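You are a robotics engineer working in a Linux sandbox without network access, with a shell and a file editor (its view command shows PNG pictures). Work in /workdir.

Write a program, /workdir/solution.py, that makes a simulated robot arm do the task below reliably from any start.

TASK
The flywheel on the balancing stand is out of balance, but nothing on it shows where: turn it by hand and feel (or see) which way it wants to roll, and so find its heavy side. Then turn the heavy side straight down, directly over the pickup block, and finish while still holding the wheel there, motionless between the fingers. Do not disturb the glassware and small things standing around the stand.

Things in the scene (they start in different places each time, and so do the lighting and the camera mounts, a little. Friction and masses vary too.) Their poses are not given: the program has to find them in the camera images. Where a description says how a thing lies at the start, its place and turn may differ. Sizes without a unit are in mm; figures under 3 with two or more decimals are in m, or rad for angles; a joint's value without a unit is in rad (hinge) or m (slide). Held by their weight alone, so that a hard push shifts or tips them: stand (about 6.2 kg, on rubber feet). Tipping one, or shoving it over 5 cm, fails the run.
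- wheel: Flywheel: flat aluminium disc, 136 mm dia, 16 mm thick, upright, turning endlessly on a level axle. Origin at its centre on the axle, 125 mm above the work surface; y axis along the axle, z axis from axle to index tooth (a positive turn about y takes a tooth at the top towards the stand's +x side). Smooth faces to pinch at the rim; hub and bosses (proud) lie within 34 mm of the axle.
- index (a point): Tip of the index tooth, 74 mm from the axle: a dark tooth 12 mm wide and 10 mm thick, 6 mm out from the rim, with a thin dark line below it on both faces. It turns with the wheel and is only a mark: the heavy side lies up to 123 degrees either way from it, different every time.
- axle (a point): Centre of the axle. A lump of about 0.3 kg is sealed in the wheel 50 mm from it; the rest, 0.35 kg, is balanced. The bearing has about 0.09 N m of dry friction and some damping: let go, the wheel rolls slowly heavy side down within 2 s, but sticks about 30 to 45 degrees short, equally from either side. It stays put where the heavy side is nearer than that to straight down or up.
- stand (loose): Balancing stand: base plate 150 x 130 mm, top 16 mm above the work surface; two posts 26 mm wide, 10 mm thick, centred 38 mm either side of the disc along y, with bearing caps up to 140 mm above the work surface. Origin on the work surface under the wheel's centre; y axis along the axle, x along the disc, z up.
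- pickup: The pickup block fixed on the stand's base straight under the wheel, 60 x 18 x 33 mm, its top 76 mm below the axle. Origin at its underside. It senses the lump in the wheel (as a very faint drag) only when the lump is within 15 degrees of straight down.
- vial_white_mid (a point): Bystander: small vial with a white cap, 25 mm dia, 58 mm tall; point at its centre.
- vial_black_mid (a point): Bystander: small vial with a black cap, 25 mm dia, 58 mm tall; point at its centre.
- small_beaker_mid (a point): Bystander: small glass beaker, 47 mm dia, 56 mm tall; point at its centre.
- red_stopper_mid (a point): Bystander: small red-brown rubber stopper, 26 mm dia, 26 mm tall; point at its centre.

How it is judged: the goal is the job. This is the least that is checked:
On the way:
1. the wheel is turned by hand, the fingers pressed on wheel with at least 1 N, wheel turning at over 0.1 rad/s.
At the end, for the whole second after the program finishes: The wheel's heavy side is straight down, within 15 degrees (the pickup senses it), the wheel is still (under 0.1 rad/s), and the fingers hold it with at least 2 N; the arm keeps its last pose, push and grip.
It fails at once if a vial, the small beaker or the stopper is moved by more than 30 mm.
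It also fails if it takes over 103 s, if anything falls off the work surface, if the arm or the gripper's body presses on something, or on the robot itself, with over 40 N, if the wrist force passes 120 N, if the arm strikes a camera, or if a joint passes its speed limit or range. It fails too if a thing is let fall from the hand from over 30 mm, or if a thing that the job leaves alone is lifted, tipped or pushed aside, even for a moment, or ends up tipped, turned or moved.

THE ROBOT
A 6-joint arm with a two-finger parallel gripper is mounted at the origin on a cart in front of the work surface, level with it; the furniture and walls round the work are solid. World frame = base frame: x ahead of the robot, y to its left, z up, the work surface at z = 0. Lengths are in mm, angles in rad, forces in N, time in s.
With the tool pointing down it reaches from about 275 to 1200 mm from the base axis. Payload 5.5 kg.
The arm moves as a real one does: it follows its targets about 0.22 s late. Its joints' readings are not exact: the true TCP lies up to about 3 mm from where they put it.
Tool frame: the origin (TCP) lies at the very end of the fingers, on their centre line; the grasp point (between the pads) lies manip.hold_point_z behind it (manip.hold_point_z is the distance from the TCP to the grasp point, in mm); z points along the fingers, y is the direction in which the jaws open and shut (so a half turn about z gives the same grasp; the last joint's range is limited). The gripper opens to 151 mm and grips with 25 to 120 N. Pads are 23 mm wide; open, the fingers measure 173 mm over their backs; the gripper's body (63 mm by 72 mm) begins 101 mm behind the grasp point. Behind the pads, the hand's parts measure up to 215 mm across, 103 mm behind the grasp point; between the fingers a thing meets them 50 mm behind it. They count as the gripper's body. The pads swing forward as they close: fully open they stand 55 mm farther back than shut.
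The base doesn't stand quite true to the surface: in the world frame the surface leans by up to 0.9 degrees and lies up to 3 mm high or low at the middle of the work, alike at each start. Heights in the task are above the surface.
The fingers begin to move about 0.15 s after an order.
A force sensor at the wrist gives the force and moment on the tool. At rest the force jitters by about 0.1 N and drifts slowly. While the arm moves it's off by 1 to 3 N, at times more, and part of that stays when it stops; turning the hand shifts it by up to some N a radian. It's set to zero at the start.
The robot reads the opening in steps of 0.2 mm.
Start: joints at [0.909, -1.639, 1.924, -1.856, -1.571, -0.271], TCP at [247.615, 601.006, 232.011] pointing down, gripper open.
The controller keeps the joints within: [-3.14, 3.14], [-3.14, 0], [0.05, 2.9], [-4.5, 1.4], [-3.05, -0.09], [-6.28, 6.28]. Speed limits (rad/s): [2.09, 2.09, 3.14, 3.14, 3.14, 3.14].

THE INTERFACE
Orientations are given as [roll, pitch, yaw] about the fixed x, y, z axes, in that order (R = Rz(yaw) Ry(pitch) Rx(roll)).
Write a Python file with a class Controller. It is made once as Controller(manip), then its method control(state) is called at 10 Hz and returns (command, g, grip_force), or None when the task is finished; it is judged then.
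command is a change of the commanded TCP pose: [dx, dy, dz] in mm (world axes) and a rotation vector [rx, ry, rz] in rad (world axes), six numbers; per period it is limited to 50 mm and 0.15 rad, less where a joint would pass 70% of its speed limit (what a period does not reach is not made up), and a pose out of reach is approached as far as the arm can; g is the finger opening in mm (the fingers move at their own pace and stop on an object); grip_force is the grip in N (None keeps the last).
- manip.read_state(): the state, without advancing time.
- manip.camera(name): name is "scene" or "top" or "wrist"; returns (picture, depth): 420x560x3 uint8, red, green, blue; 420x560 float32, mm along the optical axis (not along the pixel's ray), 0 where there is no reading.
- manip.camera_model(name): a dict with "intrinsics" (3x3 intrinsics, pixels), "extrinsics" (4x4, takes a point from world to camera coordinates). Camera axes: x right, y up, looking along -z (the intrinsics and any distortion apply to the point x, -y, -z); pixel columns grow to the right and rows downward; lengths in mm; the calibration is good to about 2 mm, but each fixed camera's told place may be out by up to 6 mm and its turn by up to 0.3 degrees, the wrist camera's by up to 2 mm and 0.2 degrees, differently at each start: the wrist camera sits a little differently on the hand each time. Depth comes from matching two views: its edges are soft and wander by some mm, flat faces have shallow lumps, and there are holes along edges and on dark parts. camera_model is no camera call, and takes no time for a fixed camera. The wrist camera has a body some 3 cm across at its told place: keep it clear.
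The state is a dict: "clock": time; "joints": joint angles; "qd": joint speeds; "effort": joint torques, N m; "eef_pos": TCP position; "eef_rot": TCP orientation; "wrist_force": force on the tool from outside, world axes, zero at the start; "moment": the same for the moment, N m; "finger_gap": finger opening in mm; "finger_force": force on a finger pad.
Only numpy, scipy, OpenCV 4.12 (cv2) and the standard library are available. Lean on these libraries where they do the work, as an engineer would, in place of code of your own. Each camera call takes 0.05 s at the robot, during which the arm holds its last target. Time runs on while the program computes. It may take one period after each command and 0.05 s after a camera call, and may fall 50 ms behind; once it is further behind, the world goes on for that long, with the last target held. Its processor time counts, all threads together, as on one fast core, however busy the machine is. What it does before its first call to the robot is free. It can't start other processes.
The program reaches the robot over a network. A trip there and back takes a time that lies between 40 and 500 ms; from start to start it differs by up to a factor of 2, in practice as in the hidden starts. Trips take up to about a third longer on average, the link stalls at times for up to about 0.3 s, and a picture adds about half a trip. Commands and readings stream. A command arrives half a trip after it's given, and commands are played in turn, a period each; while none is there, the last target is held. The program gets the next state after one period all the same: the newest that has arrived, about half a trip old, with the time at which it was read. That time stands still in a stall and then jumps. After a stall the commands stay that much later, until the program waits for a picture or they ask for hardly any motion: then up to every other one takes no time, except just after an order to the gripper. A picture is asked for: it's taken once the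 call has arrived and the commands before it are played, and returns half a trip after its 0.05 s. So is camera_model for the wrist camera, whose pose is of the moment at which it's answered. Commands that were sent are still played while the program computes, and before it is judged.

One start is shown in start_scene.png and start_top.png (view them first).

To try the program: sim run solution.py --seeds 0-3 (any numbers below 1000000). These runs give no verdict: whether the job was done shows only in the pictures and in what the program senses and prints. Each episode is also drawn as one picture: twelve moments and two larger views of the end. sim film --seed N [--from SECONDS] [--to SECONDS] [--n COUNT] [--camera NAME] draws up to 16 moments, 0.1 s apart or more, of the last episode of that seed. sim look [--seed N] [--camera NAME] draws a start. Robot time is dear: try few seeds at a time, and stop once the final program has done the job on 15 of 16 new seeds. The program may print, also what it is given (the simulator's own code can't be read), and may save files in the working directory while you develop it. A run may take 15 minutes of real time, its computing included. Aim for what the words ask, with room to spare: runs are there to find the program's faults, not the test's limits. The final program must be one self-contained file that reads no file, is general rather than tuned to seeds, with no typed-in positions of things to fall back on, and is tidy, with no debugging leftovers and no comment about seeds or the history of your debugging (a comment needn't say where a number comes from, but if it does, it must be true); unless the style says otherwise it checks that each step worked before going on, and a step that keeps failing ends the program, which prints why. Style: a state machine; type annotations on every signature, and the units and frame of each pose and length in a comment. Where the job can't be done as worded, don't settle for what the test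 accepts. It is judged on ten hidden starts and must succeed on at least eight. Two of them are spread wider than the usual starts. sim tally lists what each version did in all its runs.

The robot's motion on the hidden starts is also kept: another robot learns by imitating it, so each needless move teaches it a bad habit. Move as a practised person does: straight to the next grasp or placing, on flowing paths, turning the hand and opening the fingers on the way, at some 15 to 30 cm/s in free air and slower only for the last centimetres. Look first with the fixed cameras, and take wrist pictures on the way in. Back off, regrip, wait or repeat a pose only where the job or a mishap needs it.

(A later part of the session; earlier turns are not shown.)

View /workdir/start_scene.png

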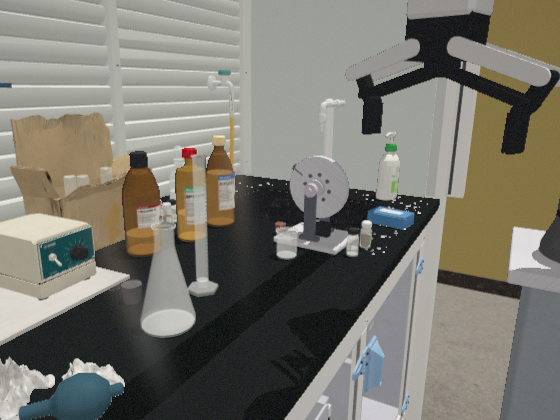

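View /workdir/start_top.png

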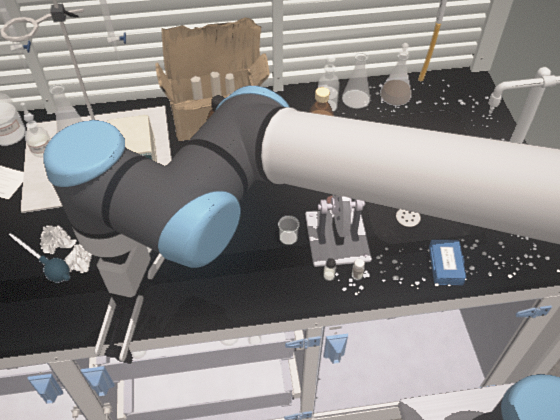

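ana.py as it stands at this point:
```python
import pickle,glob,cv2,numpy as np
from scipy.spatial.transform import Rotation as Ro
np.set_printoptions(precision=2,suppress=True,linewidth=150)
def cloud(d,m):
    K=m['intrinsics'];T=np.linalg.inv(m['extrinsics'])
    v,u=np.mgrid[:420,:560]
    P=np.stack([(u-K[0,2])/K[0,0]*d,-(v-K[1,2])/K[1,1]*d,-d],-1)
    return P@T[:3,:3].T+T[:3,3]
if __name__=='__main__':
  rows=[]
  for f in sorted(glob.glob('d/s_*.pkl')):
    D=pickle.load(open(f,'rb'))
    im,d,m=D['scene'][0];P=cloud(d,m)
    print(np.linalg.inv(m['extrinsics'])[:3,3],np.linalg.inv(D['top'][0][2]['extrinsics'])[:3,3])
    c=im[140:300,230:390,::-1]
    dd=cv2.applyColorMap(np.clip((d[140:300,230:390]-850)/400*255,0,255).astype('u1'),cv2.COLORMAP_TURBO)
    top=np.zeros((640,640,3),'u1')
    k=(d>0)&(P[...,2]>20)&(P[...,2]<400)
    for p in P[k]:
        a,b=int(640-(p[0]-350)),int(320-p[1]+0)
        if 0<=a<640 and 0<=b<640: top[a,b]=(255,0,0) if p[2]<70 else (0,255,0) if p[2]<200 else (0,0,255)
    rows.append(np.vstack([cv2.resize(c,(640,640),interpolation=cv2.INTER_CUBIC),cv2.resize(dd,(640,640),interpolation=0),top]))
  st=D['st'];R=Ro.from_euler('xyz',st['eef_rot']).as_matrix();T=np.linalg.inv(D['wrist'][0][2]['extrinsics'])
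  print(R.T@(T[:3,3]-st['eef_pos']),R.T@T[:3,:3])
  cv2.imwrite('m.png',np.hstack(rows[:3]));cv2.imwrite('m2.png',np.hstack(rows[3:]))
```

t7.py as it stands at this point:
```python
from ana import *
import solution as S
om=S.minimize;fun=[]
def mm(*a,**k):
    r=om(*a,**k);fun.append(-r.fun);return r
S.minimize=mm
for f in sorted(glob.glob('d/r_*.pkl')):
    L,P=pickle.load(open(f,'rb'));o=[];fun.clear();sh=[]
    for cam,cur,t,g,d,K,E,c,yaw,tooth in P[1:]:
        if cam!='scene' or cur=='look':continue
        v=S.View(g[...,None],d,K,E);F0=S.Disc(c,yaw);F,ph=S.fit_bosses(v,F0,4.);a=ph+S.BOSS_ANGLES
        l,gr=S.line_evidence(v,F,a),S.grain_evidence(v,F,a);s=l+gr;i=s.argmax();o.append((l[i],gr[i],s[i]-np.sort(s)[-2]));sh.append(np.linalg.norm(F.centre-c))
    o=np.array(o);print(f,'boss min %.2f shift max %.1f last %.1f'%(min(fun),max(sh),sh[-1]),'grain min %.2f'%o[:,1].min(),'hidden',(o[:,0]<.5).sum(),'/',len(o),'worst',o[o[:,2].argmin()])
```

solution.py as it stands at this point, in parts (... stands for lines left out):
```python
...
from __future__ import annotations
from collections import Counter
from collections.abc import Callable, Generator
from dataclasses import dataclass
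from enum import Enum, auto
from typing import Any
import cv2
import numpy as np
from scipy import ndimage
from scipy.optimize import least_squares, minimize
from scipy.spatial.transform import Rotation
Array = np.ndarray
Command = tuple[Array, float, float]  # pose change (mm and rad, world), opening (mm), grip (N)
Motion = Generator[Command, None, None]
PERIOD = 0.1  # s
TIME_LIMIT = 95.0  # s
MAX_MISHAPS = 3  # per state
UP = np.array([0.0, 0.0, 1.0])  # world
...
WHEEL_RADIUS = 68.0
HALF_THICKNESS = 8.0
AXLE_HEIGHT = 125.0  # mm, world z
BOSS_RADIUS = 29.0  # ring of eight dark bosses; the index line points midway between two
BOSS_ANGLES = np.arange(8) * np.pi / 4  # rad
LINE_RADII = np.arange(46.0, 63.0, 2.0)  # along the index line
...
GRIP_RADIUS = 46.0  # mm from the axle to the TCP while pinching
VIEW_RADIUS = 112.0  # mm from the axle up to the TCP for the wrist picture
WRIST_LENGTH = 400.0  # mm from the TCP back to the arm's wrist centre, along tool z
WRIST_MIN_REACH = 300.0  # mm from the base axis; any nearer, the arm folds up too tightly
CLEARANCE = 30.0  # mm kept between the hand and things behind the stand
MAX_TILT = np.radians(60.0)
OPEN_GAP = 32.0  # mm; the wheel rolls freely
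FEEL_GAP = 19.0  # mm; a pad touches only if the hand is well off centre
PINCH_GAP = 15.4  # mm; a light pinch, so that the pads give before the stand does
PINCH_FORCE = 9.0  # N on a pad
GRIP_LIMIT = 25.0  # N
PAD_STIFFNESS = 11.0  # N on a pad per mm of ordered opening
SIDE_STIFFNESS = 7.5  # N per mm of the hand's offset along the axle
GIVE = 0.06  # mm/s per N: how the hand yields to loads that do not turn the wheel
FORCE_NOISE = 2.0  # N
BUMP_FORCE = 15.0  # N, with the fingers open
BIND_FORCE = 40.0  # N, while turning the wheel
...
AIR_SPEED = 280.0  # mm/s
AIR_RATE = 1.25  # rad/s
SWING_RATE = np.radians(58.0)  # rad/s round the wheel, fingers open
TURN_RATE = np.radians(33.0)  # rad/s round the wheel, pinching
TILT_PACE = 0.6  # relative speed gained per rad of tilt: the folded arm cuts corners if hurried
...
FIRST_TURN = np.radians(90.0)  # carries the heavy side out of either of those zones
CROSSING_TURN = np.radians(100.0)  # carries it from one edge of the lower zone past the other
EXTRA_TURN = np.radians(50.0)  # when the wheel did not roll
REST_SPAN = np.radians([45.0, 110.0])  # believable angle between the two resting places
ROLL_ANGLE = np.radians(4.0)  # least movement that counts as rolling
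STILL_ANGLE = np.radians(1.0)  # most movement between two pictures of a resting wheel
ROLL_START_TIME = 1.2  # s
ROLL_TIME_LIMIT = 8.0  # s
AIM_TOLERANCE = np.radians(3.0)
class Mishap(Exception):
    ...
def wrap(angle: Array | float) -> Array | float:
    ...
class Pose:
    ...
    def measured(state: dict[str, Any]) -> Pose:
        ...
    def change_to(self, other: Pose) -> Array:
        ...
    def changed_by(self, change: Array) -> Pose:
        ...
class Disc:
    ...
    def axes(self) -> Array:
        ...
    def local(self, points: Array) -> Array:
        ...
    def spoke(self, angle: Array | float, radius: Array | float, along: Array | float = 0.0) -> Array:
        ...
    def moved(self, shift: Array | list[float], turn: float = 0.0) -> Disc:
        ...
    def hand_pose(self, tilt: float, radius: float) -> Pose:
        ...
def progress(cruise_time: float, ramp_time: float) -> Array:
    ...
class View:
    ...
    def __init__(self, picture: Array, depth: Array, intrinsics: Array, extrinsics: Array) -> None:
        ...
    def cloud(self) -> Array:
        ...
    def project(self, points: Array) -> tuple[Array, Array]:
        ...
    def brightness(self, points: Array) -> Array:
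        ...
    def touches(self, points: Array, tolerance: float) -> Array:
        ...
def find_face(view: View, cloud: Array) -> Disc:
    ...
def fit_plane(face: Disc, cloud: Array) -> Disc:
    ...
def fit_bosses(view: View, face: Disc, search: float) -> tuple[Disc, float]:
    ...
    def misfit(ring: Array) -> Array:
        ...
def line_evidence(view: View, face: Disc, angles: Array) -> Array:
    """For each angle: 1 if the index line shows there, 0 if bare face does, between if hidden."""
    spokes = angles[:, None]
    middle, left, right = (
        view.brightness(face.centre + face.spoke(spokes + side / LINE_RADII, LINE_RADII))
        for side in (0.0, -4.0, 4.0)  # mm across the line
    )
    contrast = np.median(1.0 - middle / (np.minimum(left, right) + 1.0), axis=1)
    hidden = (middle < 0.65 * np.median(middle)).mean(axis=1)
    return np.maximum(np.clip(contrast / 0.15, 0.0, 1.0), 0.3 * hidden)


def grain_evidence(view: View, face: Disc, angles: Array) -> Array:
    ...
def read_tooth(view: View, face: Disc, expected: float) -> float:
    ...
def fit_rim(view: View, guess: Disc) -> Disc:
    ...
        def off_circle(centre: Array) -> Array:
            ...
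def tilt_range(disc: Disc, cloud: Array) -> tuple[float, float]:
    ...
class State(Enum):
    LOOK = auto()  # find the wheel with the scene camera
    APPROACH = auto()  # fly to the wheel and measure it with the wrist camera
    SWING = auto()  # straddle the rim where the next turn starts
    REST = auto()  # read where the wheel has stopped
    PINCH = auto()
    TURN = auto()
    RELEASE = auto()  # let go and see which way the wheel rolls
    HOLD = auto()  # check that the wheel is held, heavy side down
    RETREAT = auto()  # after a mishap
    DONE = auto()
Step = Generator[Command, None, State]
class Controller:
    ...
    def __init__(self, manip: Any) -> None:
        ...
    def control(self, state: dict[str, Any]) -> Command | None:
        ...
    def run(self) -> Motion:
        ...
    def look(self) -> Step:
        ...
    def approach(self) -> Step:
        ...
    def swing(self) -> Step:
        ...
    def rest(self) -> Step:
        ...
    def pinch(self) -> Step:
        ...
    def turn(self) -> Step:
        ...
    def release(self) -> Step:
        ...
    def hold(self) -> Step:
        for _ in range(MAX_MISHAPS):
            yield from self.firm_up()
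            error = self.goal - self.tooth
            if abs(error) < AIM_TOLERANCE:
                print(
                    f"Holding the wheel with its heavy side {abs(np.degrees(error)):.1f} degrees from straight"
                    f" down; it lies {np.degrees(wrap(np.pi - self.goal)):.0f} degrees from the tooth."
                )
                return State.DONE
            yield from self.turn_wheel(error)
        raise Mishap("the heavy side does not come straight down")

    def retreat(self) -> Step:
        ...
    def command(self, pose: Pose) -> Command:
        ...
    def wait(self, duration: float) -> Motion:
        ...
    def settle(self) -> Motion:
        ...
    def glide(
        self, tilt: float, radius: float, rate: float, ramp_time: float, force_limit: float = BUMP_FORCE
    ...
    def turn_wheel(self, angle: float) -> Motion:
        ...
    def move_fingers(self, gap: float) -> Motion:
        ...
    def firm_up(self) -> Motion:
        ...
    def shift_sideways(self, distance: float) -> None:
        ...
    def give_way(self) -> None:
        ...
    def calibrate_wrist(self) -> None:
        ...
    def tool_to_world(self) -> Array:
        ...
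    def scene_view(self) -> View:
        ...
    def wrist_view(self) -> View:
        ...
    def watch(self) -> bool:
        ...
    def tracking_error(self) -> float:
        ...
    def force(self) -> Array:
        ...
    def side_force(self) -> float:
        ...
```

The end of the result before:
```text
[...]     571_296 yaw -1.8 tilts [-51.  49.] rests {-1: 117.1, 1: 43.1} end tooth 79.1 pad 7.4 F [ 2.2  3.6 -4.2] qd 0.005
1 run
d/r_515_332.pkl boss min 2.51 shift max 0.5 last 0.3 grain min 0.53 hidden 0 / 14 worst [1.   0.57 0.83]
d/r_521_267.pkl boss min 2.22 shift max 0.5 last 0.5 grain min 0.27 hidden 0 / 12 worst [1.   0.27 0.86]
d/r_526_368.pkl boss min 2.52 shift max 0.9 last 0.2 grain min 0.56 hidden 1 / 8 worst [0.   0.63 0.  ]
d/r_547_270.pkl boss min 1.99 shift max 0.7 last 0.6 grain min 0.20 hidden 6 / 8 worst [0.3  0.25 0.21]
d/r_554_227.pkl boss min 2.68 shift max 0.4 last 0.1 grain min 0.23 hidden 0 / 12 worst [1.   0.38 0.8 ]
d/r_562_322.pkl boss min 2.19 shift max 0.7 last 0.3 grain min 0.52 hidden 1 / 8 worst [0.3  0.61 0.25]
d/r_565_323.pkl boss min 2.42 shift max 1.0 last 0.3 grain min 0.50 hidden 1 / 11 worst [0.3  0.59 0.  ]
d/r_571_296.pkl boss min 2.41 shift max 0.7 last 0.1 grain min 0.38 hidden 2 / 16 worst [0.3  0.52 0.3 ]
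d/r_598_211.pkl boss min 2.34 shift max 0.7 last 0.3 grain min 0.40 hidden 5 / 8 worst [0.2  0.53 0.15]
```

```bash
cd /workdir; cat > t8.py <<'E'
from ana import *
import solution as S
ims=[]
for f in sorted(glob.glob('d/r_*.pkl')):
    L,P=pickle.load(open(f,'rb'))
    for cam,cur,t,g,d,K,E,c,yaw,tooth in P[1:]:
        if cam!='scene' or cur=='look':continue
        v=S.View(g[...,None],d,K,E);F0=S.Disc(c,yaw);F,ph=S.fit_bosses(v,F0,4.);a=ph+S.BOSS_ANGLES
        l,gr=S.line_evidence(v,F,a),S.grain_evidence(v,F,a);s=l+gr;i=s.argmax()
        if s[i]-np.sort(s)[-2]<.31:
            z,x=np.mgrid[80:-80:-.5,-80:80:.5];I=v.brightness(F.centre+x[...,None]*F.axes[:,0]+z[...,None]*S.UP).astype('u1')
            for k in range(8):cv2.putText(I,str(k),(int(155+145*np.sin(a[k])),int(165-145*np.cos(a[k]))),0,.5,255)
            print(len(ims),f,cur,l,gr);ims.append(I)
ims=ims[:18]
while len(ims)%6:ims.append(ims[0]*0)
cv2.imwrite('m.png',np.vstack([np.hstack(ims[k:k+6]) for k in range(0,len(ims),6)]))
E
python3 t8.py
```

View /workdir/m.png

```text
0 d/r_526_368.pkl release [0.   0.   0.   0.3  0.   0.   0.02 0.  ] [ 0.63 -0.1  -0.01 -0.09  0.63 -0.1  -0.01 -0.09]
1 d/r_547_270.pkl turn [0.02 0.2  0.   0.3  0.03 0.02 0.   0.04] [0.06 0.01 0.03 0.23 0.06 0.01 0.03 0.23]
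2 d/r_547_270.pkl release [0.04 0.17 0.   0.3  0.   0.   0.04 0.05] [0.07 0.08 0.07 0.26 0.07 0.08 0.07 0.26]
3 d/r_547_270.pkl rest [0.04 0.   0.   0.3  0.03 0.   0.02 0.09] [-0.03  0.01  0.01  0.25 -0.03  0.01  0.01  0.25]
4 d/r_547_270.pkl rest [0.   0.   0.3  0.04 0.01 0.01 0.05 0.01] [-0.02 -0.03  0.26 -0.06 -0.02 -0.03  0.26 -0.06]
5 d/r_547_270.pkl rest [0.   0.   0.3  0.01 0.   0.04 0.06 0.03] [ 0.02 -0.04  0.2  -0.08  0.02 -0.04  0.2  -0.08]
6 d/r_562_322.pkl turn [0.   0.02 0.01 0.3  0.   0.   0.3  0.05] [0.11 0.03 0.12 0.61 0.11 0.03 0.12 0.61]
7 d/r_565_323.pkl rest [0.   0.01 0.   0.3  0.   0.   0.   0.3 ] [-0.04 -0.01 -0.09  0.59 -0.04 -0.01 -0.09  0.59]
8 d/r_571_296.pkl turn [0.   0.   0.03 0.3  0.02 0.05 0.   0.  ] [-0.04 -0.03  0.05  0.52 -0.04 -0.03  0.05  0.52]
9 d/r_571_296.pkl release [0.04 0.2  0.02 0.3  0.   0.01 0.   0.  ] [ 0.05 -0.01  0.05  0.44  0.05 -0.01  0.05  0.44]
10 d/r_598_211.pkl turn [0.23 0.05 0.03 0.3  0.   0.03 0.01 0.03] [ 0.12 -0.01  0.05  0.45  0.12 -0.01  0.05  0.45]
11 d/r_598_211.pkl release [0.01 0.04 0.05 0.3  0.06 0.03 0.   0.05] [0.08 0.   0.03 0.43 0.08 0.   0.03 0.43]
12 d/r_598_211.pkl rest [0.07 0.17 0.04 0.27 0.02 0.01 0.   0.  ] [ 0.01 -0.04  0.05  0.45  0.01 -0.04  0.05  0.45]
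13 d/r_598_211.pkl rest [0.03 0.17 0.   0.2  0.05 0.04 0.02 0.05] [0.15 0.03 0.1  0.53 0.15 0.03 0.1  0.53]
14 d/r_598_211.pkl rest [0.03 0.2  0.   0.2  0.05 0.02 0.   0.05] [ 0.06 -0.06  0.12  0.51  0.06 -0.06  0.12  0.51]
```

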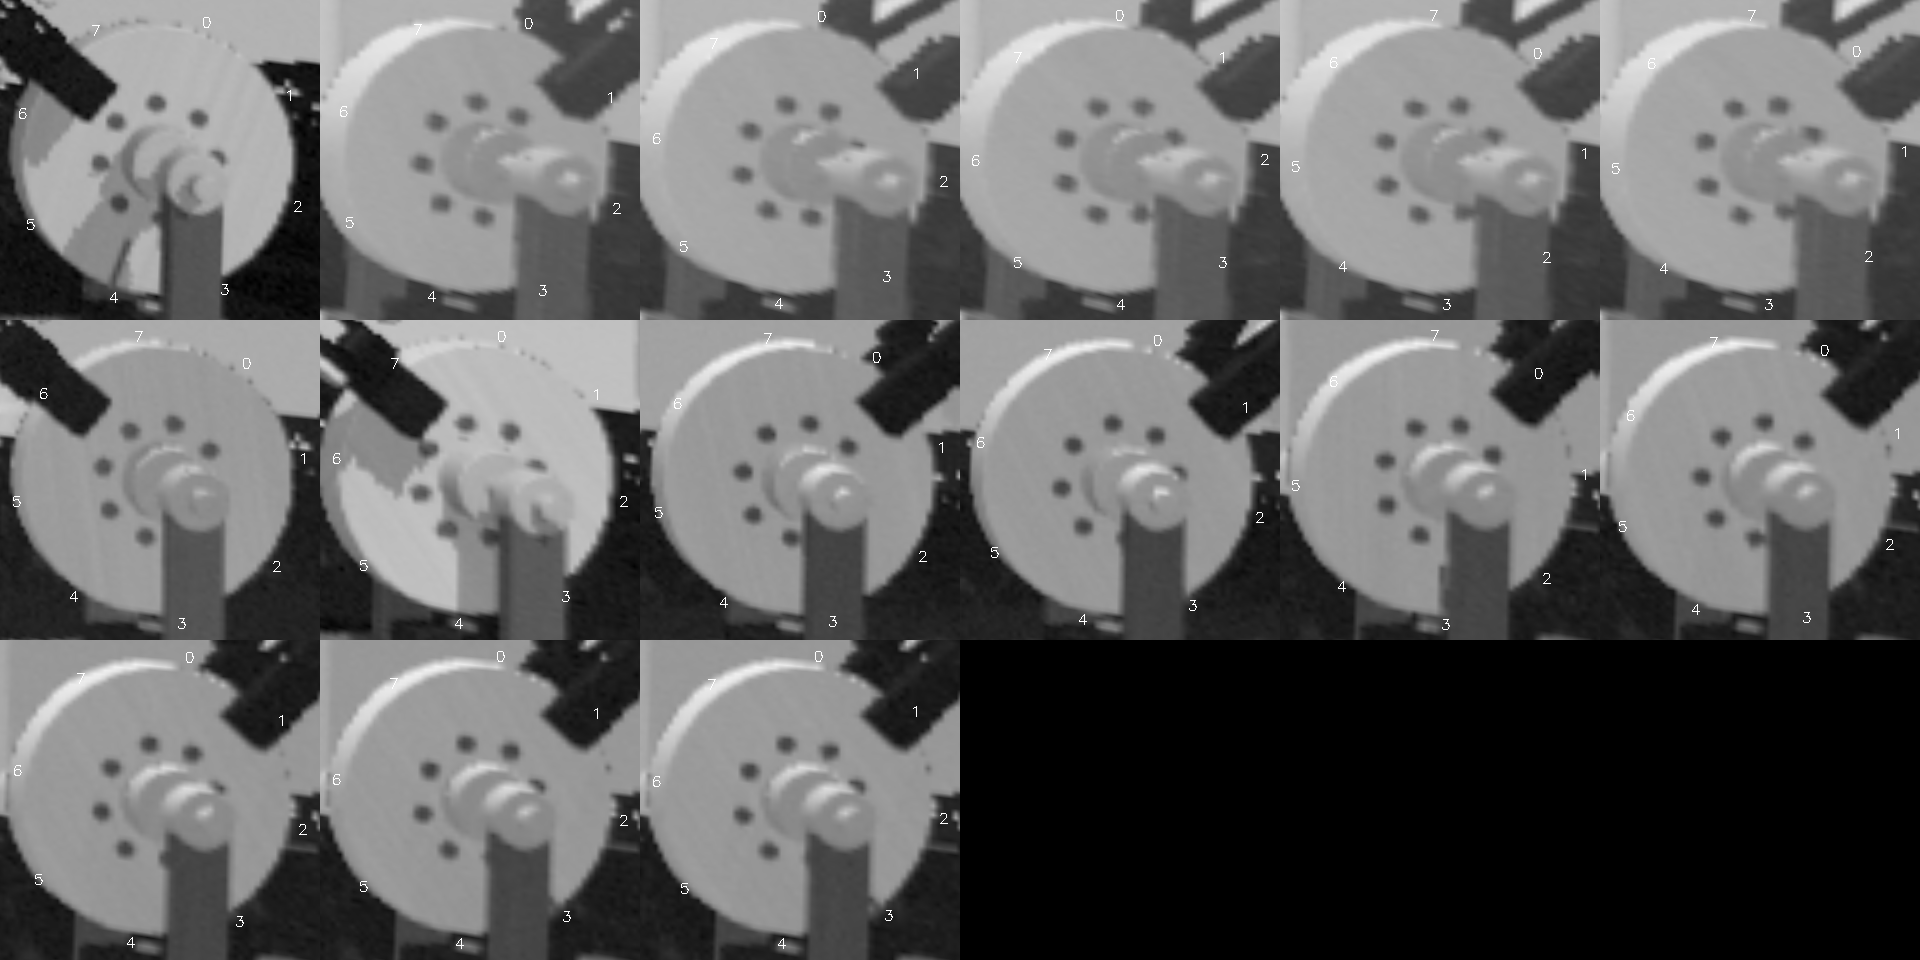

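```bash
cd /workdir; python3 - <<'E'
s=open('solution.py').read()
def rep(a,b):
    global s
    assert s.count(a)==1,a
    s=s.replace(a,b)
rep("    spokes = angles[:, None]\n","    spokes = angles[:, None, None] + np.radians([[-2.0], [0.0], [2.0]])  # shadows bias the bosses a little\n")
rep("+ 1.0), axis=1)\n","+ 1.0), axis=2).max(axis=1)\n")
rep("np.median(middle)).mean(axis=1)","np.median(middle)).mean(axis=(1, 2))")
rep('''                print(
                    f"Holding the wheel with its heavy side {abs(np.degrees(error)):.1f} degrees from straight"
                    f" down; it lies {np.degrees(wrap(np.pi - self.goal)):.0f} degrees from the tooth."
                )
''','''                short = wrap(self.rests[-1] - self.rests[1]) / 2
                print(
                    f"The wheel stopped {np.degrees(short):.0f} deg short from either side; its heavy side lies"
                    f" {np.degrees(wrap(np.pi - self.goal)):.0f} deg from the tooth and is held"
                    f" {abs(np.degrees(error)):.1f} deg from straight down, at {self.state['finger_force']:.0f} N."
                )
''')
open('solution.py','w').write(s)
E
python3 t7.py; sed -n '/^class State/,$p' solution.py; awk 'length>115' solution.py
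```

```text
d/r_515_332.pkl boss min 2.51 shift max 0.5 last 0.3 grain min 0.53 hidden 0 / 14 worst [1.   0.57 0.82]
d/r_521_267.pkl boss min 2.22 shift max 0.5 last 0.5 grain min 0.27 hidden 0 / 12 worst [1.   0.27 0.87]
d/r_526_368.pkl boss min 2.52 shift max 0.9 last 0.2 grain min 0.56 hidden 0 / 8 worst [1.   0.63 0.57]
d/r_547_270.pkl boss min 1.99 shift max 0.7 last 0.6 grain min 0.20 hidden 6 / 8 worst [0.3  0.25 0.21]
d/r_554_227.pkl boss min 2.68 shift max 0.4 last 0.1 grain min 0.23 hidden 0 / 12 worst [1.   0.38 0.83]
d/r_562_322.pkl boss min 2.19 shift max 0.7 last 0.3 grain min 0.52 hidden 1 / 8 worst [0.3  0.61 0.23]
d/r_565_323.pkl boss min 2.42 shift max 1.0 last 0.3 grain min 0.50 hidden 1 / 11 worst [0.3  0.59 0.  ]
d/r_571_296.pkl boss min 2.41 shift max 0.7 last 0.1 grain min 0.38 hidden 2 / 16 worst [0.3  0.52 0.23]
d/r_598_211.pkl boss min 2.34 shift max 0.7 last 0.3 grain min 0.40 hidden 5 / 8 worst [0.22 0.53 0.16]
class State(Enum):
    LOOK = auto()  # find the wheel with the scene camera
    APPROACH = auto()  # fly to the wheel and measure it with the wrist camera
    SWING = auto()  # straddle the rim where the next turn starts
    REST = auto()  # read where the wheel has stopped
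    PINCH = auto()
    TURN = auto()
    RELEASE = auto()  # let go and see which way the wheel rolls
    HOLD = auto()  # check that the wheel is held, heavy side down
    RETREAT = auto()  # after a mishap
    DONE = auto()


Step = Generator[Command, None, State]


class Controller:
    """Each state is a generator that yields one command per period and returns the next state."""

    def __init__(self, manip: Any) -> None:
        self.manip = manip
        self.state: dict[str, Any] = {}
        self.steps = self.run()

        self.target = Pose(np.zeros(3), Rotation.identity())  # commanded tool pose
        self.gap = OPEN_GAP  # mm, commanded
        self.tilt = 0.0  # rad, commanded, disc frame
        self.radius = VIEW_RADIUS  # mm from the axle to the commanded TCP
        self.tare = np.zeros(3)  # N, world: the wrist's reading with nothing touching
        self.at_wheel = False
        self.centred = False  # whether the hand has felt for the wheel's middle plane

        self.wrist_model: dict[str, Array] = {}  # its extrinsics lead from the tool frame, mm
        self.face = Disc(np.zeros(3), 0.0)  # the near face, where the scene camera puts it
        self.disc = Disc(np.zeros(3), 0.0)  # the middle plane, where the hand finds it
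        self.tilts = (0.0, 0.0)  # rad, lowest and highest

        self.tooth = 0.0  # rad, disc frame, as last seen
        self.turn_angle = FIRST_TURN  # rad, signed: the next turn by hand
        self.free_from = 0.0  # rad: tooth angle when the wheel was first seen or last let go
        self.roll = 0  # sign of its roll since then
        self.rests: dict[int, float] = {}  # sign of a roll -> tooth angle at which it ended, rad
        self.goal: float | None = None  # rad: tooth angle with the heavy side straight down

    def control(self, state: dict[str, Any]) -> Command | None:
        self.state = state
        if state["clock"] > TIME_LIMIT:
            print("Giving up: out of time.")
            return None
        return next(self.steps, None)

    def run(self) -> Motion:
        handlers: dict[State, Callable[[], Step]] = {
            State.LOOK: self.look,
            State.APPROACH: self.approach,
            State.SWING: self.swing,
            State.REST: self.rest,
            State.PINCH: self.pinch,
            State.TURN: self.turn,
            State.RELEASE: self.release,
            State.HOLD: self.hold,
            State.RETREAT: self.retreat,
        }
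        mishaps: Counter[State] = Counter()
        self.target = Pose.measured(self.state)
        current = State.LOOK
        while current is not State.DONE:
            try:
                current = yield from handlers[current]()
            except Mishap as mishap:
                mishaps[current] += 1
                if mishaps[current] >= MAX_MISHAPS:
                    print(f"Giving up in {current.name}: {mishap}.")
                    return
                print(f"Starting over after {current.name}: {mishap}.")
                current = State.RETREAT

    # ------------------------------------------------------------ states

    def look(self) -> Step:
        view = self.scene_view()
        cloud = view.cloud()
        self.face = find_face(view, cloud)
        self.tooth = read_tooth(view, self.face, self.tooth)
        camera_side = np.sign(self.face.local(view.eye)[1])
        self.disc = self.face.moved([0.0, -camera_side * HALF_THICKNESS, 0.0])
        if not self.at_wheel:
            self.tilts = tilt_range(self.disc, cloud)  # later the hand would pass for an obstacle
            self.calibrate_wrist()
        self.free_from, self.turn_angle, self.rests, self.goal = self.tooth, FIRST_TURN, {}, None
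        yield self.command(self.target)
        return State.APPROACH

    def approach(self) -> Step:
        self.at_wheel, self.centred = True, False
        yield from self.glide(0.0, VIEW_RADIUS, AIR_RATE, ramp_time=0.7)
        self.watch()  # the wheel may have rolled in by itself meanwhile
        yield self.command(self.target)
        view = self.wrist_view()
        if self.tracking_error() > 3.0:
            yield from self.settle()
            view = self.wrist_view()
        self.tare = np.array(self.state["wrist_force"])
        self.disc = fit_rim(view, self.disc)
        self.face.yaw = self.disc.yaw
        return State.SWING

    def swing(self) -> Step:
        end = np.clip(self.tilt + self.turn_angle, *self.tilts)
        start = float(np.clip(end - self.turn_angle, *self.tilts))
        if abs(start - self.tilt) > AIM_TOLERANCE or self.radius > GRIP_RADIUS + 1.0:
            yield from self.glide(start, GRIP_RADIUS, SWING_RATE, ramp_time=0.6)
        return State.REST

    def rest(self) -> Step:
        planned_roll, began = self.roll, self.state["clock"]
        yield from self.wait(0.2)
        while not self.watch():
            if self.state["clock"] - began > ROLL_TIME_LIMIT:
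                raise Mishap("the wheel does not come to rest")
            yield from self.wait(0.2)
        if self.roll != planned_roll:
            return State.SWING
        if self.tracking_error() > 3.0:
            yield from self.settle()
        self.tare = np.array(self.state["wrist_force"])
        if self.roll:
            self.rests[self.roll] = self.tooth
        if len(self.rests) == 2:
            span = wrap(self.rests[-1] - self.rests[1])
            if not REST_SPAN[0] < span < REST_SPAN[1]:
                raise Mishap(f"the wheel's two resting places lie {np.degrees(span):.0f} degrees apart")
            self.turn_angle = wrap(self.rests[1] + span / 2 - self.tooth)
            self.goal = self.tooth + self.turn_angle
        return State.PINCH

    def pinch(self) -> Step:
        if not self.centred:
            yield from self.move_fingers(FEEL_GAP)
            if self.state["finger_force"] > 0.4:
                push = self.side_force()
                self.shift_sideways(push / SIDE_STIFFNESS + np.sign(push) * (FEEL_GAP / 2 - HALF_THICKNESS))
                yield from self.glide(self.tilt, GRIP_RADIUS, TURN_RATE, ramp_time=0.1, force_limit=BIND_FORCE)
            self.centred = True
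        yield from self.move_fingers(PINCH_GAP)
        yield from self.firm_up()
        self.shift_sideways(self.side_force() / SIDE_STIFFNESS)
        yield self.command(self.disc.hand_pose(self.tilt, self.radius))
        return State.TURN

    def turn(self) -> Step:
        yield from self.turn_wheel(self.turn_angle)
        return State.RELEASE if self.goal is None else State.HOLD

    def release(self) -> Step:
        self.free_from = self.tooth
        self.turn_angle = float(np.copysign(EXTRA_TURN, self.turn_angle))  # in case it stays put
        yield from self.move_fingers(OPEN_GAP)
        opened = self.state["clock"]
        self.watch()
        while not self.roll and self.state["clock"] - opened < ROLL_START_TIME:
            yield from self.wait(0.2)
            self.watch()
        return State.SWING

    def hold(self) -> Step:
        for _ in range(MAX_MISHAPS):
            yield from self.firm_up()
            error = self.goal - self.tooth
            if abs(error) < AIM_TOLERANCE:
                short = wrap(self.rests[-1] - self.rests[1]) / 2
                print(
                    f"The wheel stopped {np.degrees(short):.0f} deg short from either side; its heavy side lies"
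                    f" {np.degrees(wrap(np.pi - self.goal)):.0f} deg from the tooth and is held"
                    f" {abs(np.degrees(error)):.1f} deg from straight down, at {self.state['finger_force']:.0f} N."
                )
                return State.DONE
            yield from self.turn_wheel(error)
        raise Mishap("the heavy side does not come straight down")

    def retreat(self) -> Step:
        yield from self.move_fingers(OPEN_GAP)
        yield from self.settle()
        if self.radius < VIEW_RADIUS - 1.0:
            yield from self.glide(0.0, VIEW_RADIUS, SWING_RATE, ramp_time=0.7, force_limit=BIND_FORCE)
            yield from self.settle()
        self.tare = np.array(self.state["wrist_force"])
        return State.LOOK

    # ------------------------------------------------------------ motions

    def command(self, pose: Pose) -> Command:
        change = self.target.change_to(pose)
        self.target = pose
        return change, self.gap, GRIP_LIMIT

    def wait(self, duration: float) -> Motion:
        """Keep the pose for a time (s)."""
        for _ in range(round(duration / PERIOD)):
            yield self.command(self.target)

    def settle(self) -> Motion:
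        """Let the arm stop, and carry on from where it really is."""
        yield from self.wait(1.0)
        while np.abs(self.state["qd"]).max() > 0.01:
            yield self.command(self.target)
        self.target = Pose.measured(self.state)

    def glide(
        self, tilt: float, radius: float, rate: float, ramp_time: float, force_limit: float = BUMP_FORCE
    ) -> Motion:
        """Move round the wheel to a tilt (rad) and radius (mm), turning at a rate (rad/s at zero tilt).

        Any offset of the present pose from that path fades out along a straight line on the way.
        """
        first_radius = self.radius
        first_pace, last_pace = 1 + TILT_PACE * self.tilt, 1 + TILT_PACE * tilt
        offset = self.disc.hand_pose(self.tilt, self.radius).change_to(self.target)
        whole = self.target.change_to(self.disc.hand_pose(tilt, radius))
        mean_rate = rate * np.sqrt(first_pace * last_pace)
        cruise_time = max(np.linalg.norm(whole[:3]) / AIR_SPEED, np.linalg.norm(whole[3:]) / mean_rate)
        for share in progress(cruise_time, ramp_time):
            load = np.linalg.norm(self.force())
            if load > force_limit:
                raise Mishap(f"the hand met a force of {load:.0f} N")
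            if self.gap < FEEL_GAP:
                self.give_way()
            self.tilt = (first_pace * (last_pace / first_pace) ** share - 1) / TILT_PACE
            self.radius = first_radius + share * (radius - first_radius)
            yield self.command(self.disc.hand_pose(self.tilt, self.radius).changed_by((1 - share) * offset))

    def turn_wheel(self, angle: float) -> Motion:
        """Turn the pinched wheel by an angle (rad), or as far as the hand may tilt."""
        tilt = float(np.clip(self.tilt + angle, *self.tilts))
        expected = self.tooth + tilt - self.tilt
        yield from self.glide(tilt, GRIP_RADIUS, TURN_RATE, ramp_time=0.5, force_limit=BIND_FORCE)
        yield from self.wait(0.3)
        self.tooth = read_tooth(self.scene_view(), self.face, expected)
        if abs(self.tooth - expected) > np.radians(25.0):
            raise Mishap("the wheel did not follow the hand")

    def move_fingers(self, gap: float) -> Motion:
        """Order an opening (mm) and wait until the fingers are there, or press on the wheel."""
        closing = gap < self.gap
        self.gap = gap
        for _ in range(round(2.5 / PERIOD)):
            yield self.command(self.target)
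            if abs(self.state["finger_gap"] - gap) < 1.0:
                return
            if closing and self.state["finger_force"] > 2 * PINCH_FORCE:
                return
        raise Mishap(f"the fingers stopped at {self.state['finger_gap']:.0f} mm, not {gap:.0f} mm")

    def firm_up(self) -> Motion:
        """Close further until the pads press firmly on the wheel."""
        yield self.command(self.target)
        while self.state["finger_force"] < 0.7 * PINCH_FORCE:
            self.gap -= (PINCH_FORCE - self.state["finger_force"]) / PAD_STIFFNESS
            if self.gap < 1.5 * HALF_THICKNESS:
                raise Mishap("the wheel is not between the fingers")
            yield from self.wait(0.8)

    def shift_sideways(self, distance: float) -> None:
        """Correct the wheel's place along its axle (mm, disc y)."""
        self.disc = self.disc.moved([0.0, float(np.clip(distance, -5.0, 5.0)), 0.0])

    def give_way(self) -> None:
        """Move the centre of the hand's arc with any load along the axle or along the fingers."""
        directions = np.array([self.disc.axes[:, 1], Pose.measured(self.state).rotation.apply(UP)])  # world
        loads = directions @ self.force()
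        loads -= np.clip(loads, -FORCE_NOISE, FORCE_NOISE)
        self.disc = Disc(self.disc.centre + GIVE * PERIOD * loads @ directions, self.disc.yaw)

    # ------------------------------------------------------------ senses

    def calibrate_wrist(self) -> None:
        """Learn how the wrist camera sits on the hand, while the arm stands still."""
        model = self.manip.camera_model("wrist")
        self.wrist_model = {**model, "extrinsics": model["extrinsics"] @ self.tool_to_world()}

    def tool_to_world(self) -> Array:
        """The measured tool pose as a 4x4 matrix (mm)."""
        pose, matrix = Pose.measured(self.state), np.eye(4)
        matrix[:3, :3], matrix[:3, 3] = pose.rotation.as_matrix(), pose.position
        return matrix

    def scene_view(self) -> View:
        picture, depth = self.manip.camera("scene")
        self.state = self.manip.read_state()
        model = self.manip.camera_model("scene")
        return View(picture, depth, model["intrinsics"], model["extrinsics"])

    def wrist_view(self) -> View:
        picture, depth = self.manip.camera("wrist")
        self.state = self.manip.read_state()
        extrinsics = self.wrist_model["extrinsics"] @ np.linalg.inv(self.tool_to_world())
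        return View(picture, depth, self.wrist_model["intrinsics"], extrinsics)

    def watch(self) -> bool:
        """Look at the free wheel and note any roll; returns whether it has stood still since the last look."""
        before = self.tooth
        self.tooth = read_tooth(self.scene_view(), self.face, before)
        rolled = self.tooth - self.free_from
        self.roll = int(np.sign(rolled)) if abs(rolled) > ROLL_ANGLE else 0
        if self.roll:  # it stops short, so the next turn goes on the same way: to the bottom, or across it
            self.turn_angle = self.roll * (CROSSING_TURN / 2 if -self.roll in self.rests else CROSSING_TURN)
        return abs(self.tooth - before) < STILL_ANGLE

    def tracking_error(self) -> float:
        """Distance from the measured to the commanded TCP (mm)."""
        return float(np.linalg.norm(self.state["eef_pos"] - self.target.position))

    def force(self) -> Array:
        """Force on the hand (N, world)."""
        return self.state["wrist_force"] - self.tare

    def side_force(self) -> float:
        """Force on the hand along the axle (N, disc y)."""
        return float(self.force() @ self.disc.axes[:, 1])
```

```bash
cd /workdir; sim run solution.py --seeds 100-107
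```

```text
seed 100: ran (23.98 s, 0.1 s of it while the program computed)
  peaks (forces smoothed over 0.04 s; joint_speed as a share of its limit): {'wrist_N': 18.76, 'joint_speed': 0.49}
  printed:
    The wheel stopped 38 deg short from either side; its heavy side lies 118 deg from the tooth and is held 1.6 deg from straight down, at 7 N.
seed 101: ran (25.8 s, 0.07 s of it while the program computed)
  peaks (forces smoothed over 0.04 s; joint_speed as a share of its limit): {'wrist_N': 17.32, 'joint_speed': 0.51}
  printed:
    The wheel stopped 40 deg short from either side; its heavy side lies -32 deg from the tooth and is held 0.9 deg from straight down, at 8 N.
seed 102: ran (17.57 s, 0.07 s of it while the program computed)
  peaks (forces smoothed over 0.04 s; joint_speed as a share of its limit): {'wrist_N': 18.76, 'joint_speed': 0.51}
  printed:
    The wheel stopped 35 deg short from either side; its heavy side lies -87 deg from the tooth and is held 0.5 deg from straight down, at 8 N.
seed 103: ran (24.47 s, 0.08 s of it while the program computed)
  peaks (forces smoothed over 0.04 s; joint_speed as a share of its limit): {'wrist_N': 18.93, 'joint_speed': 0.52}
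  printed:
    The wheel stopped 33 deg short from either side; its heavy side lies -114 deg from the tooth and is held 1.2 deg from straight down, at 7 N.
seed 104: ran (18.53 s, 0.07 s of it while the program computed)
  peaks (forces smoothed over 0.04 s; joint_speed as a share of its limit): {'wrist_N': 10.83, 'joint_speed': 0.38}
  printed:
    The wheel stopped 34 deg short from either side; its heavy side lies -57 deg from the tooth and is held 1.3 deg from straight down, at 7 N.
seed 105: ran (16.74 s, 0.08 s of it while the program computed)
  peaks (forces smoothed over 0.04 s; joint_speed as a share of its limit): {'wrist_N': 19.34, 'joint_speed': 0.5}
  printed:
    The wheel stopped 33 deg short from either side; its heavy side lies 25 deg from the tooth and is held 1.1 deg from straight down, at 8 N.
seed 106: ran (17.86 s, 0.08 s of it while the program computed)
  peaks (forces smoothed over 0.04 s; joint_speed as a share of its limit): {'wrist_N': 20.17, 'joint_speed': 0.53}
  printed:
    The wheel stopped 36 deg short from either side; its heavy side lies -59 deg from the tooth and is held 1.9 deg from straight down, at 8 N.
seed 107: ran (24.52 s, 0.09 s of it while the program computed)
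  peaks (forces smoothed over 0.04 s; joint_speed as a share of its limit): {'wrist_N': 20.31, 'joint_speed': 0.52}
  printed:
    The wheel stopped 35 deg short from either side; its heavy side lies 105 deg from the tooth and is held 0.6 deg from straight down, at 7 N.
seed 100 drawn, picture: /workdir/pics/film_28_100.png
seed 101 drawn, picture: /workdir/pics/film_28_101.png
seed 102 drawn, picture: /workdir/pics/film_28_102.png
seed 103 drawn, picture: /workdir/pics/film_28_103.png
seed 104 drawn, picture: /workdir/pics/film_28_104.png
seed 105 drawn, picture: /workdir/pics/film_28_105.png
seed 106 drawn, picture: /workdir/pics/film_28_106.png
seed 107 drawn, picture: /workdir/pics/film_28_107.png
8 run
```

```bash
cd /workdir; sim run solution.py --seeds 108-115; sim tally | tail -8; python3 -c "
import cv2,glob,numpy as np
I=[cv2.resize(cv2.imread(glob.glob(f'pics/film_*_{s}.png')[0])[675:],(800,300),interpolation=cv2.INTER_AREA) for s in range(100,116)]
cv2.imwrite('m.png',np.vstack([np.hstack(I[k:k+2]) for k in range(0,8,2)]));cv2.imwrite('m2.png',np.vstack([np.hstack(I[k:k+2]) for k in range(8,16,2)]))"
```

View /workdir/m.png

View /workdir/m2.png

```text
seed 108: ran (25.95 s, 0.05 s of it while the program computed)
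  peaks (forces smoothed over 0.04 s; joint_speed as a share of its limit): {'wrist_N': 23.34, 'joint_speed': 0.51}
  printed:
    The wheel stopped 40 deg short from either side; its heavy side lies 24 deg from the tooth and is held 0.4 deg from straight down, at 7 N.
seed 109: ran (24.97 s, 0.07 s of it while the program computed)
  peaks (forces smoothed over 0.04 s; joint_speed as a share of its limit): {'wrist_N': 23.1, 'joint_speed': 0.49}
  printed:
    The wheel stopped 34 deg short from either side; its heavy side lies -96 deg from the tooth and is held 2.7 deg from straight down, at 8 N.
seed 110: ran (23.72 s, 0.08 s of it while the program computed)
  peaks (forces smoothed over 0.04 s; joint_speed as a share of its limit): {'wrist_N': 20.79, 'joint_speed': 0.49}
  printed:
    The wheel stopped 37 deg short from either side; its heavy side lies 84 deg from the tooth and is held 0.4 deg from straight down, at 7 N.
seed 111: ran (23.68 s, 0.07 s of it while the program computed)
  peaks (forces smoothed over 0.04 s; joint_speed as a share of its limit): {'wrist_N': 12.65, 'joint_speed': 0.53}
  printed:
    The wheel stopped 32 deg short from either side; its heavy side lies 4 deg from the tooth and is held 0.3 deg from straight down, at 9 N.
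seed 112: ran (17.67 s, 0.17 s of it while the program computed)
  peaks (forces smoothed over 0.04 s; joint_speed as a share of its limit): {'wrist_N': 22.66, 'joint_speed': 0.51}
  printed:
    The wheel stopped 39 deg short from either side; its heavy side lies -43 deg from the tooth and is held 0.1 deg from straight down, at 8 N.
seed 113: ran (17.55 s, 0.14 s of it while the program computed)
  peaks (forces smoothed over 0.04 s; joint_speed as a share of its limit): {'wrist_N': 19.48, 'joint_speed': 0.48}
  printed:
    The wheel stopped 31 deg short from either side; its heavy side lies -77 deg from the tooth and is held 0.8 deg from straight down, at 8 N.
seed 114: ran (18.06 s, 0.17 s of it while the program computed)
  peaks (forces smoothed over 0.04 s; joint_speed as a share of its limit): {'wrist_N': 19.34, 'joint_speed': 0.49}
  printed:
    The wheel stopped 36 deg short from either side; its heavy side lies 84 deg from the tooth and is held 0.2 deg from straight down, at 8 N.
seed 115: ran (17.39 s, 0.15 s of it while the program computed)
  peaks (forces smoothed over 0.04 s; joint_speed as a share of its limit): {'wrist_N': 18.34, 'joint_speed': 0.52}
  printed:
    The wheel stopped 32 deg short from either side; its heavy side lies -23 deg from the tooth and is held 0.4 deg from straight down, at 8 N.
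seed 108 drawn, picture: /workdir/pics/film_36_108.png
seed 109 drawn, picture: /workdir/pics/film_36_109.png
seed 110 drawn, picture: /workdir/pics/film_36_110.png
seed 111 drawn, picture: /workdir/pics/film_36_111.png
seed 112 drawn, picture: /workdir/pics/film_36_112.png
seed 113 drawn, picture: /workdir/pics/film_36_113.png
seed 114 drawn, picture: /workdir/pics/film_36_114.png
seed 115 drawn, picture: /workdir/pics/film_36_115.png
8 run
version 1, probe0.py: 6 runs, on seeds 0-5; peak wrist force 0 N, highest fall 0 mm, largest shift of a thing to be left alone 1 mm
version 2, probe1.py: 3 runs, on seeds 1-3; peak wrist force 1 N, highest fall 0 mm, largest shift of a thing to be left alone 1 mm
version 3, probe2.py: 1 runs, on seeds 2; peak wrist force 50 N, highest fall 0 mm, largest shift of a thing to be left alone 1 mm
version 4, dev.py: 9 runs, on seeds 1-3,10-15; peak wrist force 23 N, highest fall 0 mm, largest shift of a thing to be left alone 1 mm
version 5, fault.py: 1 runs, on seeds 15; peak wrist force 23 N, highest fall 0 mm, largest shift of a thing to be left alone 1 mm
version 6, solution.py as it stands: 16 runs, on seeds 100-115; peak wrist force 23 N, highest fall 0 mm, largest shift of a thing to be left alone 1 mm
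```

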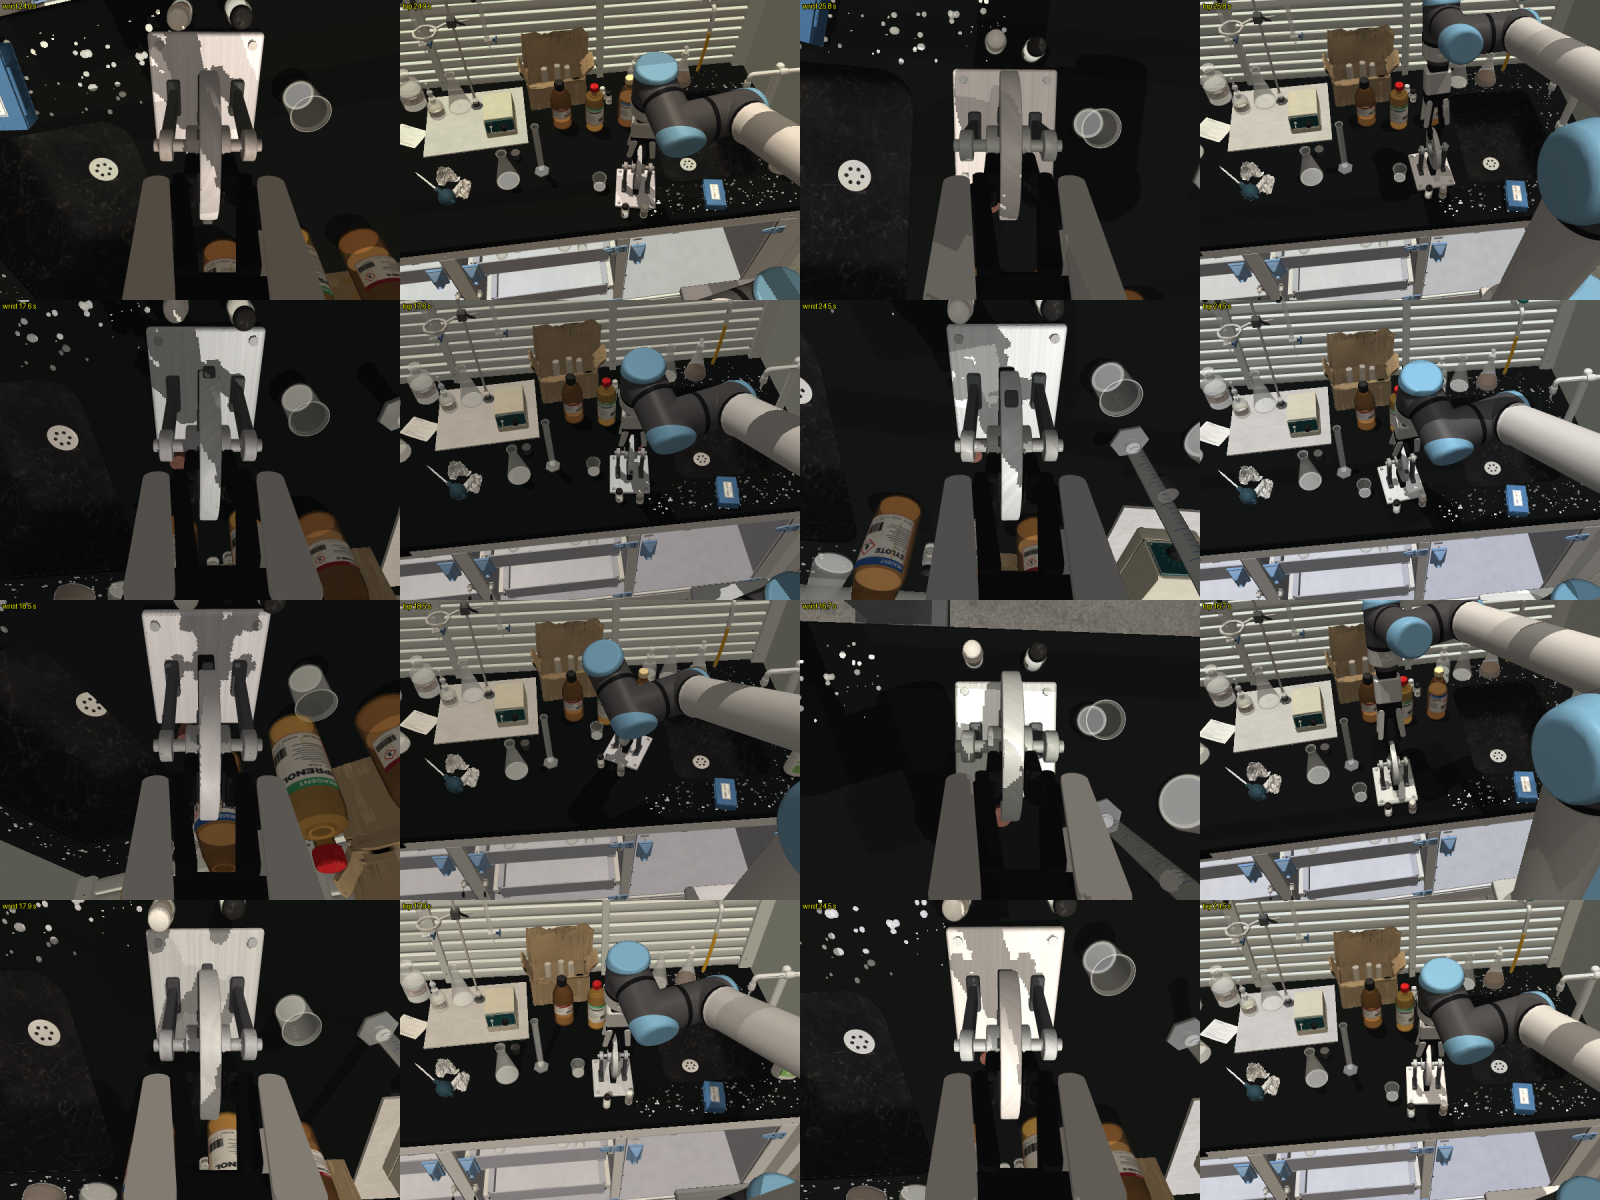

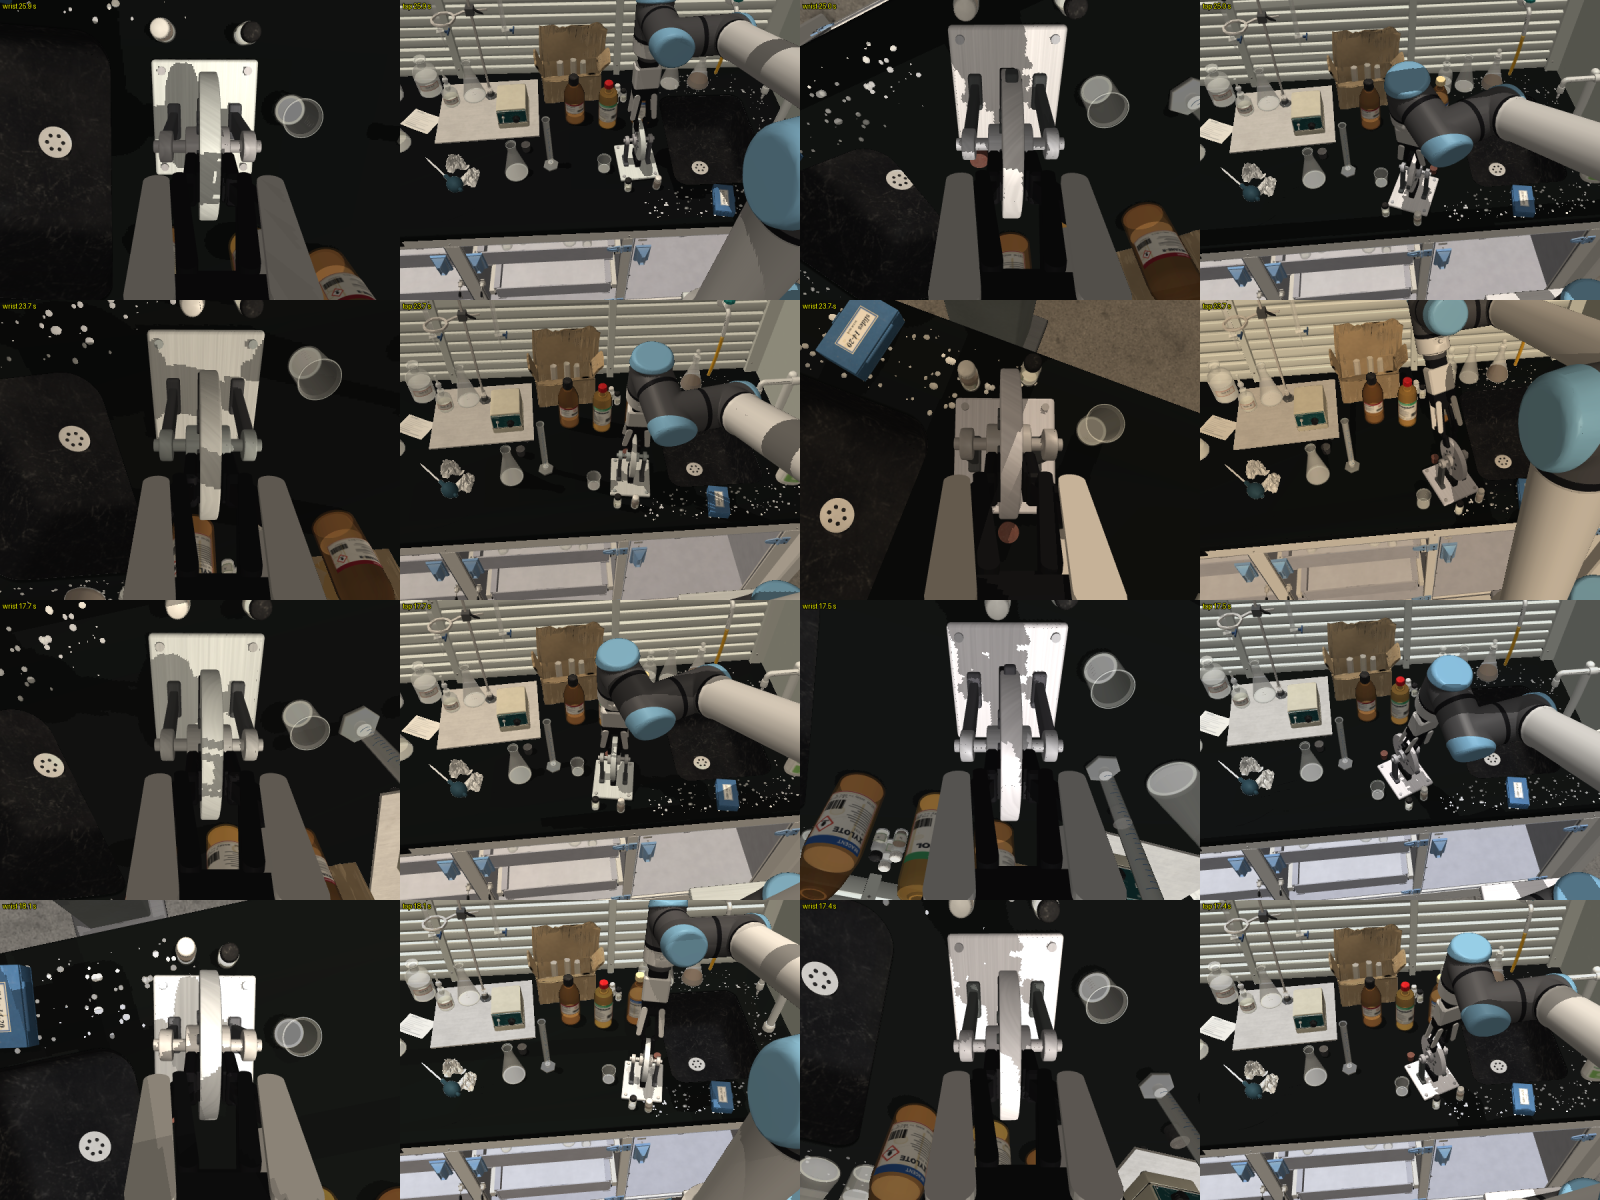

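```bash
cd /workdir; rm -rf d __pycache__ ana.py ana2.py t[1-8].py probe[0-2].py perc.py dev.py fault.py log.py m.png m2.png; ls; grep -nE "open\(|pickle|seed" solution.py; python3 -B -c "import solution"
```

```text
pics
solution.py
start_scene.png
start_top.png
```

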